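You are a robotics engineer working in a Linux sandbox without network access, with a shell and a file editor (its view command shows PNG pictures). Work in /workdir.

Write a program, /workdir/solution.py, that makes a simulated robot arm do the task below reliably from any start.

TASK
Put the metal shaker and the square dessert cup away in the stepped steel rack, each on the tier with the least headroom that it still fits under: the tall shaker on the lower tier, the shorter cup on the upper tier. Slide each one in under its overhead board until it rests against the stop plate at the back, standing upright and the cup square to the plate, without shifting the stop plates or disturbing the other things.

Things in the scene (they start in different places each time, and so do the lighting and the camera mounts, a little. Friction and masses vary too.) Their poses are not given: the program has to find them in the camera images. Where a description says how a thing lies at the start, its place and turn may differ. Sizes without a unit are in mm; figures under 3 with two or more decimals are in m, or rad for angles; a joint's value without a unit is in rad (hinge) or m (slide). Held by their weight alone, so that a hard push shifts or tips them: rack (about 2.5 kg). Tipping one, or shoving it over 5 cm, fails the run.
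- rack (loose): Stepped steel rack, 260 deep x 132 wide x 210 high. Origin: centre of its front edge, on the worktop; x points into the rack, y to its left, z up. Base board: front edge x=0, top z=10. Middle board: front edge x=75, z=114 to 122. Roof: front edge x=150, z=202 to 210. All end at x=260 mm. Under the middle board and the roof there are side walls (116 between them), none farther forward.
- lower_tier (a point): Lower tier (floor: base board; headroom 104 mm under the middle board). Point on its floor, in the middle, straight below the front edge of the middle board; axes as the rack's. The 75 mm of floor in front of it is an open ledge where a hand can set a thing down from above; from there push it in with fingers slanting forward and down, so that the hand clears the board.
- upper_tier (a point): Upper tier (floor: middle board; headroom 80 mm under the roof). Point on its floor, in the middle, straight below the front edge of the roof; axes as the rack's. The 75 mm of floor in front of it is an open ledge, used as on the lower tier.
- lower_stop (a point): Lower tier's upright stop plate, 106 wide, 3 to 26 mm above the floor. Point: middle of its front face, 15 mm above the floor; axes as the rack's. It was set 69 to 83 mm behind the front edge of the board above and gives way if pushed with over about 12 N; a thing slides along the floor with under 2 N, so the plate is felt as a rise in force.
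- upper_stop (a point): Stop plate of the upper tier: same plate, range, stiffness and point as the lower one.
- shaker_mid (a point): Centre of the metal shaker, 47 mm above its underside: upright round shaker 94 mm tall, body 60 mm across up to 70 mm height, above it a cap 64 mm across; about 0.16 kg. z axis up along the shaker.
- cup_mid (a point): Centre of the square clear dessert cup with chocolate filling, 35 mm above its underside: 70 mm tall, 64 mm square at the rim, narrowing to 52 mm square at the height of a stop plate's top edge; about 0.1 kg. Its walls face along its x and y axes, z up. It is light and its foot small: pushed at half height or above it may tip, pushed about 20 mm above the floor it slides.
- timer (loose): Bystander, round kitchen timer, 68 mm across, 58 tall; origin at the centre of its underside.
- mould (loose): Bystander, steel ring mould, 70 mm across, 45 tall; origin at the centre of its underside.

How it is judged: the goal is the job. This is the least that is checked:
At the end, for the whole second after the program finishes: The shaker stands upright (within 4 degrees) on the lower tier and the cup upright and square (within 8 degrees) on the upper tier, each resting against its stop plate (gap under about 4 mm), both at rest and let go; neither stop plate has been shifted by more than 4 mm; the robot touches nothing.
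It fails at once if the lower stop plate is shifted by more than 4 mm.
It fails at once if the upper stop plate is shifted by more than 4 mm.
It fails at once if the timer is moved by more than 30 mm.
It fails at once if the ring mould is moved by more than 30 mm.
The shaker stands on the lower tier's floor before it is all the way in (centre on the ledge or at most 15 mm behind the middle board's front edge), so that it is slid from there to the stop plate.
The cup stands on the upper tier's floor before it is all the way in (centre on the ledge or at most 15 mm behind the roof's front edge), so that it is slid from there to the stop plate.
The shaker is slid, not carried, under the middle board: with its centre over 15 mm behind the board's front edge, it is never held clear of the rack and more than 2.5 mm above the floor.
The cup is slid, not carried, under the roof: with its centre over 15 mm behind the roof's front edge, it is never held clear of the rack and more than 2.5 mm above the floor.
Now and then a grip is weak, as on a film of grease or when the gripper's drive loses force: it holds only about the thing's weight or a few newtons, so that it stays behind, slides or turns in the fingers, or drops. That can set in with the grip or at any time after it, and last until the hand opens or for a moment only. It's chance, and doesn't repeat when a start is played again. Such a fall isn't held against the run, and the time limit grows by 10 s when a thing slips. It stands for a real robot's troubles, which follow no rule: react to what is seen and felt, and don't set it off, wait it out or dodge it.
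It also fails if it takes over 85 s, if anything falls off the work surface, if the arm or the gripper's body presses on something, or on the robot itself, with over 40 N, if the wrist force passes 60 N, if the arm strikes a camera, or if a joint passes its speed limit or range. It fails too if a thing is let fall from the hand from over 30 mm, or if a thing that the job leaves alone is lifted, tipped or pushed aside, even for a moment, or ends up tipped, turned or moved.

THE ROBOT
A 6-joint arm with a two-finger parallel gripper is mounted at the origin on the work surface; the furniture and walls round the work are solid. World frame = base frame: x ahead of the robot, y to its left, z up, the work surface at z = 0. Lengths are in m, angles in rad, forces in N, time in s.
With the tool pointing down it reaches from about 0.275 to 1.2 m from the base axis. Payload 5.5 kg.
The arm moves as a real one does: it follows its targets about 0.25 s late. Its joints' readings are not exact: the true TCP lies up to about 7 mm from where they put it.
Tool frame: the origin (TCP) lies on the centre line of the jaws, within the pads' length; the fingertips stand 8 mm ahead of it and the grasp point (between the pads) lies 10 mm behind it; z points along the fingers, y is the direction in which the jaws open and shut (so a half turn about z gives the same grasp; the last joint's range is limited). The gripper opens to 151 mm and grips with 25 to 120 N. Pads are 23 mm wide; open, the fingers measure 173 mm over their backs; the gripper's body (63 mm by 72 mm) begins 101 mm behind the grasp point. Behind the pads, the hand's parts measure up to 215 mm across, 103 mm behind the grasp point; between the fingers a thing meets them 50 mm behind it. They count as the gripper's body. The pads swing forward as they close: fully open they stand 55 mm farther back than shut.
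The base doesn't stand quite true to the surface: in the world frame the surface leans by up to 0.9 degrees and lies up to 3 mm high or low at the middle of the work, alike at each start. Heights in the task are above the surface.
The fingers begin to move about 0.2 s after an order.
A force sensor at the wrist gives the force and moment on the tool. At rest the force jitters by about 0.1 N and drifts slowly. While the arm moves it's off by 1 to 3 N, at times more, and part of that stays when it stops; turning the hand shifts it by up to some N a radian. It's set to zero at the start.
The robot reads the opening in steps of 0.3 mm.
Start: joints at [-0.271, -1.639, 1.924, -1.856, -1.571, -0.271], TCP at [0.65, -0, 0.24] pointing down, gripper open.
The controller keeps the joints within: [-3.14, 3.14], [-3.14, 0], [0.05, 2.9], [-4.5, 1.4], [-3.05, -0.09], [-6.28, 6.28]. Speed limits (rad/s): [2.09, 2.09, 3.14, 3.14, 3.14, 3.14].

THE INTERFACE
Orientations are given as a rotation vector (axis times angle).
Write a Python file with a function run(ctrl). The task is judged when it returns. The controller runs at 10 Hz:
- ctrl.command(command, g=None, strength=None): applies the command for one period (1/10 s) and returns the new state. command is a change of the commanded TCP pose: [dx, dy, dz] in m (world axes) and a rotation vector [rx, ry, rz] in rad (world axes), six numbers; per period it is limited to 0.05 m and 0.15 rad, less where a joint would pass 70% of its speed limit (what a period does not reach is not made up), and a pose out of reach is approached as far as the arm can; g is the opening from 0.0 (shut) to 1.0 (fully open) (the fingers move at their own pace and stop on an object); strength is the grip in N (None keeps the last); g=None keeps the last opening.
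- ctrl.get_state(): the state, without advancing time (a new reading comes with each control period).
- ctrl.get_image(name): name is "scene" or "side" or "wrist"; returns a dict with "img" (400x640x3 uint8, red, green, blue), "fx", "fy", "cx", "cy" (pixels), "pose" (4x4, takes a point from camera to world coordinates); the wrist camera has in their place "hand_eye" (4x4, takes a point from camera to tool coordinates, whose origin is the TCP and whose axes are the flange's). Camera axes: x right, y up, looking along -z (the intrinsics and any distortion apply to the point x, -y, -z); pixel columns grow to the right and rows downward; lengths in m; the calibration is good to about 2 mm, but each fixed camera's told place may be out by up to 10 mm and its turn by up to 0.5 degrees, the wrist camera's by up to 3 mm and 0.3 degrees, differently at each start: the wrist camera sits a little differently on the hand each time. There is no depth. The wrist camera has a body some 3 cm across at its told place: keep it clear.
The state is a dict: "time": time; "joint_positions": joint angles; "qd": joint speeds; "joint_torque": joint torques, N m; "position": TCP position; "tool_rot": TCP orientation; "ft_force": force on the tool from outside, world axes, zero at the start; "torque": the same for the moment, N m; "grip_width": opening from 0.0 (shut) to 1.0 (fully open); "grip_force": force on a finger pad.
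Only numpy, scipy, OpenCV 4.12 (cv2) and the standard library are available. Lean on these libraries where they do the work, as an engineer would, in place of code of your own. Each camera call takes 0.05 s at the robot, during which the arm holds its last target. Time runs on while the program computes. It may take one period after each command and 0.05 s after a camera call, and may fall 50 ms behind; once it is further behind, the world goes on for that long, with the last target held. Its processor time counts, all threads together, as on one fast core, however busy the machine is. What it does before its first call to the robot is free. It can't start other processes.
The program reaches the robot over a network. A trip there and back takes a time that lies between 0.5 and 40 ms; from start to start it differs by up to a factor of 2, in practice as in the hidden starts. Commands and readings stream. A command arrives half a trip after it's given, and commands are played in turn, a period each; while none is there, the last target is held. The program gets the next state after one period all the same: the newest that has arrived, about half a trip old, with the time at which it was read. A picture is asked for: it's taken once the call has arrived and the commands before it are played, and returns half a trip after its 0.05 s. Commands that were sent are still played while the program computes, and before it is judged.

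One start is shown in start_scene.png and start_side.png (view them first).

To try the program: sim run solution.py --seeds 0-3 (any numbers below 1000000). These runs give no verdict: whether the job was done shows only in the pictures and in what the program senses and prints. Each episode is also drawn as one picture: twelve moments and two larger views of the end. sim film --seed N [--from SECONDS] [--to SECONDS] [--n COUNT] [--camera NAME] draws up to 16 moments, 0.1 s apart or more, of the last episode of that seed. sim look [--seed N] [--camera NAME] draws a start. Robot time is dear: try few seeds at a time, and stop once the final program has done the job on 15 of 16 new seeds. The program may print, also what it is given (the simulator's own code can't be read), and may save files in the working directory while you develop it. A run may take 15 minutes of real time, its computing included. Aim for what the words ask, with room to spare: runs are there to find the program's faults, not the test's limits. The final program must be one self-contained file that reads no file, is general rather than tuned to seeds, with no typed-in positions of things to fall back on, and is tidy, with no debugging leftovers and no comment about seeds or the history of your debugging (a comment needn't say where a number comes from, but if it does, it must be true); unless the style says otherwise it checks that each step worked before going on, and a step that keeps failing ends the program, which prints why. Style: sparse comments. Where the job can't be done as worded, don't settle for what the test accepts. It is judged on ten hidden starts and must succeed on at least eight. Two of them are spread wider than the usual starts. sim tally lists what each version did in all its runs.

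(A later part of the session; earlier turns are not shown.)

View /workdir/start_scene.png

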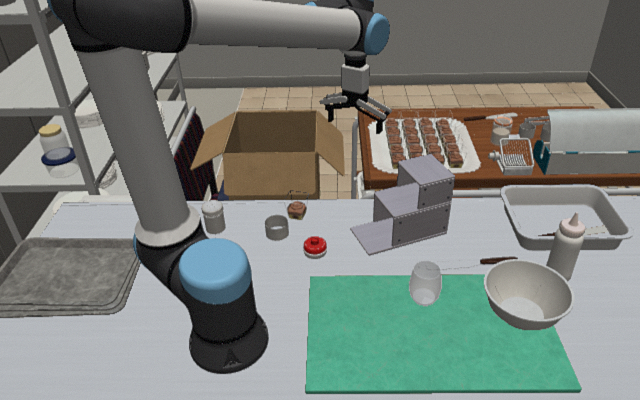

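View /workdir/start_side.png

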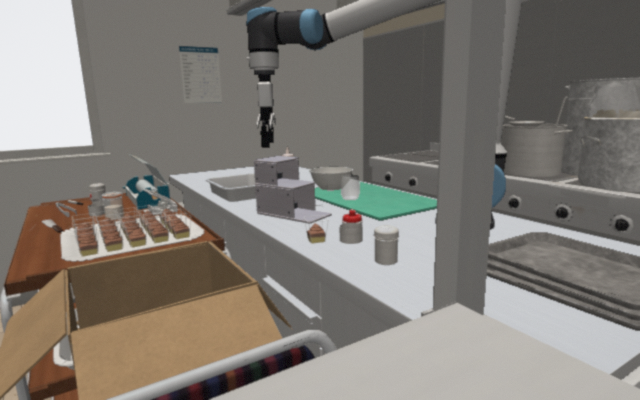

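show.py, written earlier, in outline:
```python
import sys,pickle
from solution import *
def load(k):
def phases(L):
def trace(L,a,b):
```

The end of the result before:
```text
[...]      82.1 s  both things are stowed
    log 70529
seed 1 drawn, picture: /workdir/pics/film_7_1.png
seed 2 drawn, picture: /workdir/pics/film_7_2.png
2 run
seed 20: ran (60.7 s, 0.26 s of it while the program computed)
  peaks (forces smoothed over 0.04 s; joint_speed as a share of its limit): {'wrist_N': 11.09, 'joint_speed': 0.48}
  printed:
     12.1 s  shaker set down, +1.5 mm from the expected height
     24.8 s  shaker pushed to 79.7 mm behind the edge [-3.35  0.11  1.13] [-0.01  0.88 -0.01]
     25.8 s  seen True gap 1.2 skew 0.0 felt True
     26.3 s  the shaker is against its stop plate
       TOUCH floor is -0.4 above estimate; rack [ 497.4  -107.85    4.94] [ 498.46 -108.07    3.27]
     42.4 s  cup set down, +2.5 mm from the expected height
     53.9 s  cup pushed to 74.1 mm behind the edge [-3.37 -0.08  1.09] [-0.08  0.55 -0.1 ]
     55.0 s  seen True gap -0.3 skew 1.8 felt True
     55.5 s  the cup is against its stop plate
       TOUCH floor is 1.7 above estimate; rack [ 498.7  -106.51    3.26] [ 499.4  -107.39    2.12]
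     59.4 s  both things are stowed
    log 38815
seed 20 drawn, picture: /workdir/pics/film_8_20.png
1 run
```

```bash
cd /workdir; cat > t9.py <<'E'
from show import *
for k in sys.argv[1:]:
    L=load(k); print(k, (L['views'][-1][2]-L['views'][0][2])[:3,3]/MM)
    for n,T0,T,s,vs,rack,who in L['fits']:
        if s>.55 or who!='best_fit': print('  ',n,who,vs,T[:3,3]/MM,Rot.from_matrix(T[:3,:3]).as_euler('xyz',degrees=True),round(s,2))
E
python3 t9.py 70529 38815; python3 show.py 70529 >/dev/null; python3 show.py 70529 65.5 67.3
```

View /workdir/m.png

```text
70529 [-1.19 -0.08 -0.18]
   fingertips calibrate_camera [2] [375.81 166.95 339.88] [-180.   -0.   25.] 0.82
   rack <genexpr> [0, 1, 2] [431.26 -76.08   6.6 ] [ -0.26   0.25 -41.97] 0.73
   rack <genexpr> [0, 1, 2] [431.77 -75.93   7.26] [ -0.28   0.37 -42.09] 0.71
   rack <genexpr> [0, 1, 2] [430.82 -77.12   2.41] [ -0.86   0.43 -41.93] 0.67
   timer best_fit [1, 2] [389.51  -5.02   4.65] [-0.  0.  0.] 0.84
   cup best_fit [1, 2] [452.31 275.01   5.49] [-0.    0.   50.96] 0.59
   cup best_fit [1, 2] [453.45 275.31   5.8 ] [ 0.   -0.   57.29] 0.62
   mould best_fit [1, 2] [318.54 104.04   4.22] [-0.  0.  0.] 0.93
   shaker best_fit [1, 2] [406.11 152.44   5.68] [-0.  0. -0.] 0.87
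   shaker grasp [3] [406.94 153.46   5.6 ] [-0.  0. -0.] 0.89
   rack refit_rack [4] [432.05 -72.51   4.52] [ -0.26   0.26 -42.01] 0.83
   rack refit_rack [5] [432.45 -72.42   5.32] [ -0.26   0.31 -42.15] 0.87
   shaker see_on_tier [5] [455.12 -93.29  15.16] [ -0.26   0.31 -42.15] 0.97
   rack refit_rack [6] [433.55 -72.76   2.95] [ -0.26   0.31 -42.25] 0.87
   shaker see_on_tier [6] [ 526.44 -158.49   12.28] [ -0.26   0.31 -42.25] 0.93
   rack refit_rack [7] [433.66 -72.73   2.81] [ -0.25   0.27 -42.3 ] 0.87
   shaker see_on_tier [7] [ 526.47 -158.5    12.21] [ -0.25   0.27 -42.3 ] 0.93
   cup grasp [8] [452.89 278.55   5.65] [ 0.    0.   56.78] 0.73
   rack refit_rack [9] [433.44 -72.98   4.54] [ -0.27   0.26 -42.06] 0.94
   rack refit_rack [10] [433.82 -73.11   6.27] [ -0.27   0.19 -42.14] 0.89
   cup see_on_tier [10] [ 511.4  -144.63  127.92] [ -0.27   0.2  -41.74] 0.67
   rack refit_rack [11] [434.6  -73.36   3.98] [ -0.22   0.14 -42.09] 0.78
   cup see_on_tier [11] [ 586.11 -212.57  125.46] [ -0.22   0.15 -41.16] 0.7
   rack refit_rack [12] [435.37 -73.33   3.29] [ -0.17   0.17 -42.24] 0.83
   cup see_on_tier [12] [ 586.6  -213.09  124.65] [ -0.17   0.18 -41.04] 0.69
38815 [-0.26  0.47  0.91]
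   fingertips calibrate_camera [2] [374.72 167.07 340.95] [-180.    0.   25.] 0.92
   rack <genexpr> [0, 1, 2] [ 494.64 -108.68    3.65] [  0.44   0.24 -35.42] 0.7
   rack <genexpr> [0, 1, 2] [ 494.64 -108.66    3.61] [  0.44   0.21 -35.42] 0.7
   rack <genexpr> [0, 1, 2] [ 494.21 -108.72    3.88] [ -0.23   0.39 -35.46] 0.66
   timer best_fit [1, 2] [330.2   -5.07   4.25] [-0.  0. -0.] 0.87
   mould best_fit [1, 2] [373.61 137.69   3.98] [0. 0. 0.] 0.94
   shaker best_fit [1, 2] [574.31   9.05   4.82] [-0. -0. -0.] 0.82
   shaker grasp [3] [575.51   8.71   4.34] [-0.  0.  0.] 0.79
   rack refit_rack [4] [ 495.75 -107.41    3.3 ] [  0.45   0.22 -35.6 ] 0.78
   rack refit_rack [5] [ 497.4  -107.85    4.94] [  0.43   0.27 -35.72] 0.79
   shaker see_on_tier [5] [ 522.26 -125.01   14.78] [  0.43   0.27 -35.72] 0.89
   rack refit_rack [6] [ 498.46 -108.07    3.27] [  0.43   0.29 -35.97] 0.72
   shaker see_on_tier [6] [ 598.92 -179.94   12.65] [  0.43   0.29 -35.97] 0.91
   cup grasp [7] [376.49 318.43   6.63] [ 0.    0.   58.46] 0.56
   rack refit_rack [8] [ 498.95 -107.4     3.34] [  0.41   0.27 -35.79] 0.87
   rack refit_rack [9] [ 498.7  -106.51    3.26] [  0.42   0.32 -35.93] 0.66
   cup see_on_tier [9] [ 585.11 -171.56  124.64] [  0.43   0.31 -34.79] 0.67
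   rack refit_rack [10] [ 499.4  -107.39    2.12] [  0.45   0.39 -35.82] 0.64
   cup see_on_tier [10] [ 659.65 -225.79  122.73] [  0.46   0.38 -33.99] 0.74
65.6 ide/slide_in/push/push [ 556.31 -185.14  148.23] w 24.0 gf 0.1 [-0.73  0.06 -0.43] [ 1.73  1.92 -0.01]
65.7 ide/slide_in/push/push [ 556.62 -185.39  148.24] w 24.0 gf 0.1 [-0.46  0.   -0.24] [ 1.73  1.92 -0.01]
65.8 ide/slide_in/push/push [ 556.93 -185.68  148.22] w 24.0 gf 0.1 [-0.38  0.3  -0.46] [ 1.74  1.92 -0.01]
65.9 ide/slide_in/push/push [ 557.23 -185.95  148.21] w 24.0 gf 0.1 [-0.56 -0.02 -0.74] [ 1.74  1.92 -0.01]
66.0 ide/slide_in/push/push [ 557.54 -186.21  148.19] w 24.0 gf 0.1 [-0.21  0.42 -0.88] [ 1.74  1.92 -0.02]
66.1 ide/slide_in/push/push [ 557.84 -186.48  148.18] w 24.0 gf 0.1 [-0.22  0.15 -1.01] [ 1.74  1.93 -0.01]
66.2 ide/slide_in/push/push [ 558.13 -186.76  148.15] w 24.0 gf 0.1 [-0.06  0.03 -0.63] [ 1.74  1.93 -0.01]
66.3 ide/slide_in/push/push [ 558.43 -187.03  148.14] w 24.0 gf 0.1 [-0.11  0.31 -0.77] [ 1.74  1.93 -0.02]
66.4 ide/slide_in/push/push [ 558.75 -187.29  148.14] w 24.0 gf 0.1 [-0.26  0.16 -0.37] [ 1.74  1.92 -0.01]
66.5 ide/slide_in/push/push [ 559.03 -187.56  148.14] w 24.0 gf 0.1 [-0.56 -0.   -0.51] [ 1.74  1.92 -0.  ]
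66.6 ide/slide_in/push/push [ 559.33 -187.84  148.16] w 24.0 gf 0.1 [-0.24  0.12 -0.29] [ 1.75  1.93 -0.02]
66.7 ide/slide_in/push/push [ 559.61 -188.1   148.12] w 24.0 gf 0.2 [-0.49  0.36 -0.65] [ 1.77  1.98 -0.03]
66.8 ide/slide_in/push/push [ 559.86 -188.34  148.05] w 24.0 gf 1.1 [-2.    1.6   0.11] [ 1.94  2.25 -0.1 ]
66.9 ide/slide_in/push/push [ 560.08 -188.55  147.98] w 24.0 gf 3.3 [-5.8  4.3  2.2] [ 2.16  2.55 -0.15]
67.0 ide/slide_in/push/push [ 560.25 -188.69  147.91] w 24.0 gf 2.8 [-4.78  3.65  1.71] [ 2.09  2.4  -0.08]
67.1 lide_in/push/push/move [ 559.07 -187.6   148.08] w 24.0 gf 0.0 [ 0.03 -0.04 -0.81] [ 1.64  1.81 -0.02]
67.2 lide_in/push/push/move [ 556.36 -185.14  148.32] w 24.0 gf 0.0 [-0.08 -0.03 -0.05] [ 1.66  1.82 -0.01]
67.3 lide_in/push/push/move [ 552.53 -181.62  148.7 ] w 24.0 gf 0.0 [ 0.81 -0.03 -0.73] [ 1.64  1.81 -0.01]
```

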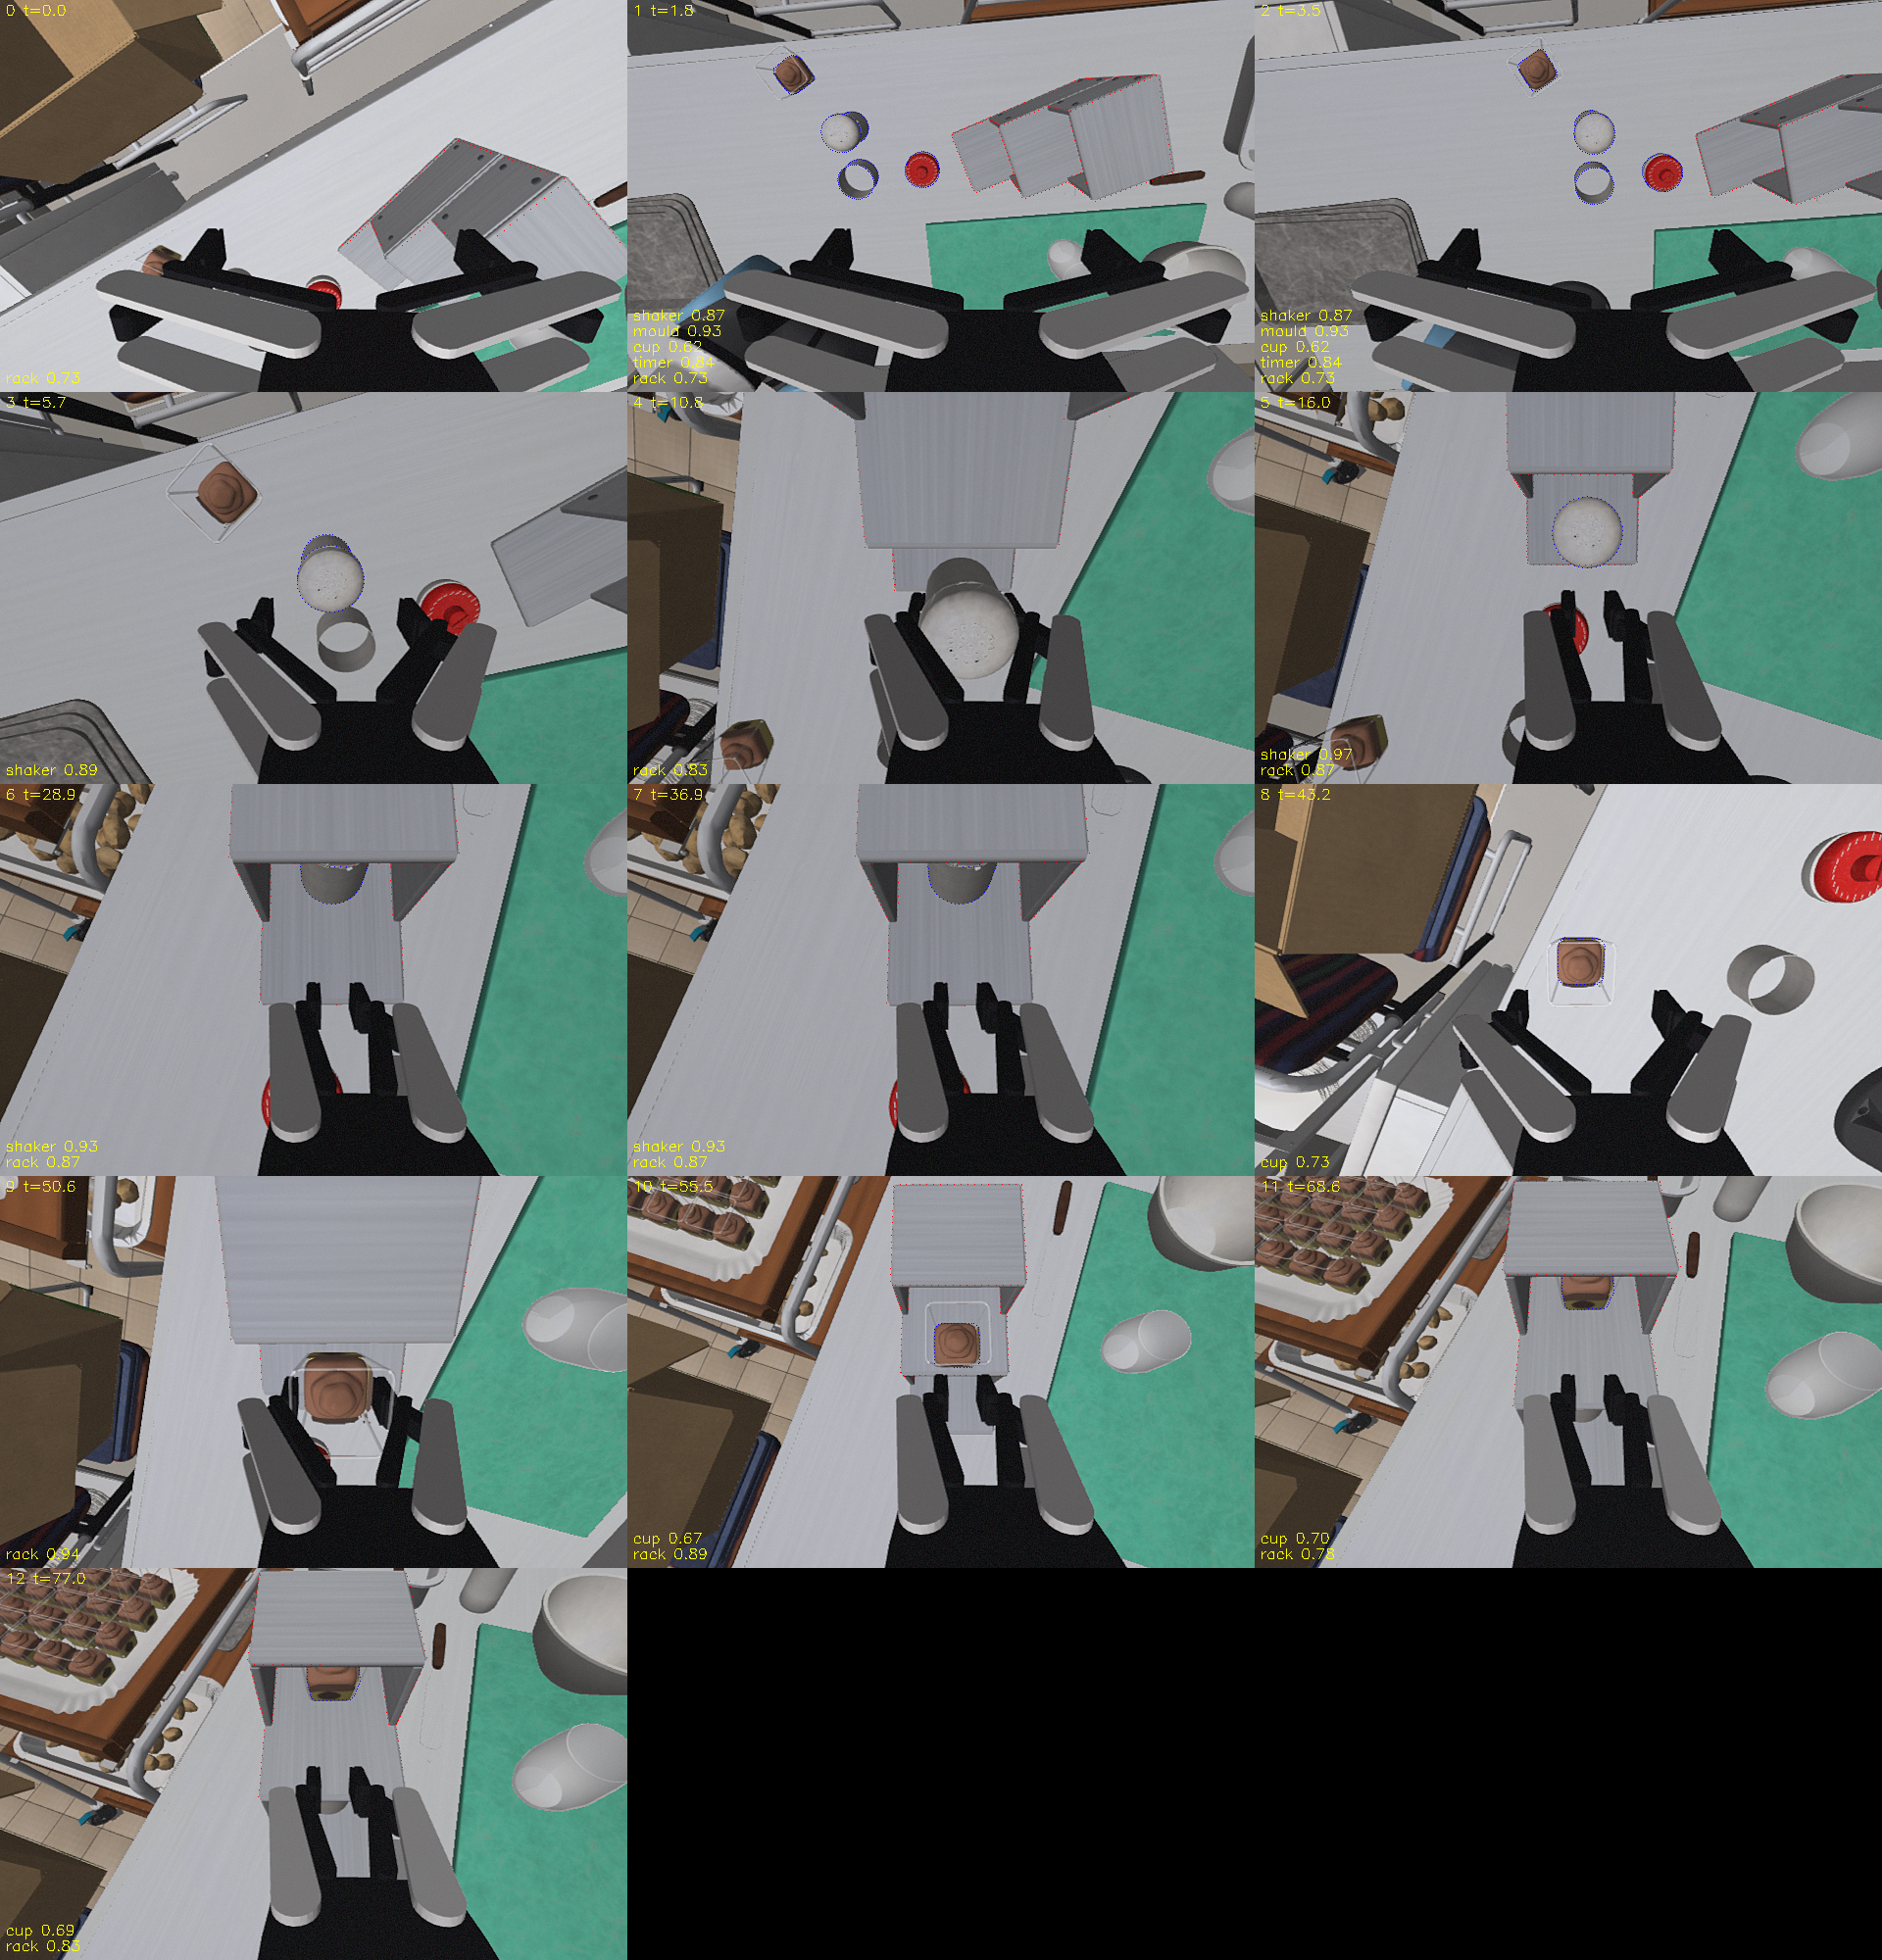

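```bash
cd /workdir; cat > t10.py <<'E'
from show import *
ims=[]
for k in sys.argv[1:]:
  L=load(k); best={}
  for n,T0,T,s,vs,rack,who in L['fits']:
    if n=='cup':
        for i in vs:
            if s>best.get(i,(0,))[0]: best[i]=(s,T,rack)
  row=[]
  for i,(s,T,rack) in list(best.items())[:5]:
    sh,tool,he,w,_=L['views'][i]; v=View(sh,tool,L['views'][-1][2],w); c=v.project(T[:3,3]+[0,0,.02]); w=90 if i>2 else 50; x,y=(c-w/2).astype(int).clip(0); k=380/w
    im=cv2.resize(sh['img'][y:y+w,x:x+w,::-1],(380,380),interpolation=cv2.INTER_CUBIC)
    for u in v.project(outline('cup',T,v,rack)[0]): cv2.circle(im,tuple(np.rint((u-[x,y]+.5)*k-.5).astype(int)),2,(255,0,0),-1)
    cv2.putText(im,'%.2f'%s,(5,20),0,.7,(0,0,255)); row.append(im)
  ims.append(np.hstack(row+[row[0]*0]*(5-len(row))))
cv2.imwrite('m.png',np.vstack(ims))
E
python3 t10.py 38815 70529 79404 40555
```

View /workdir/m.png

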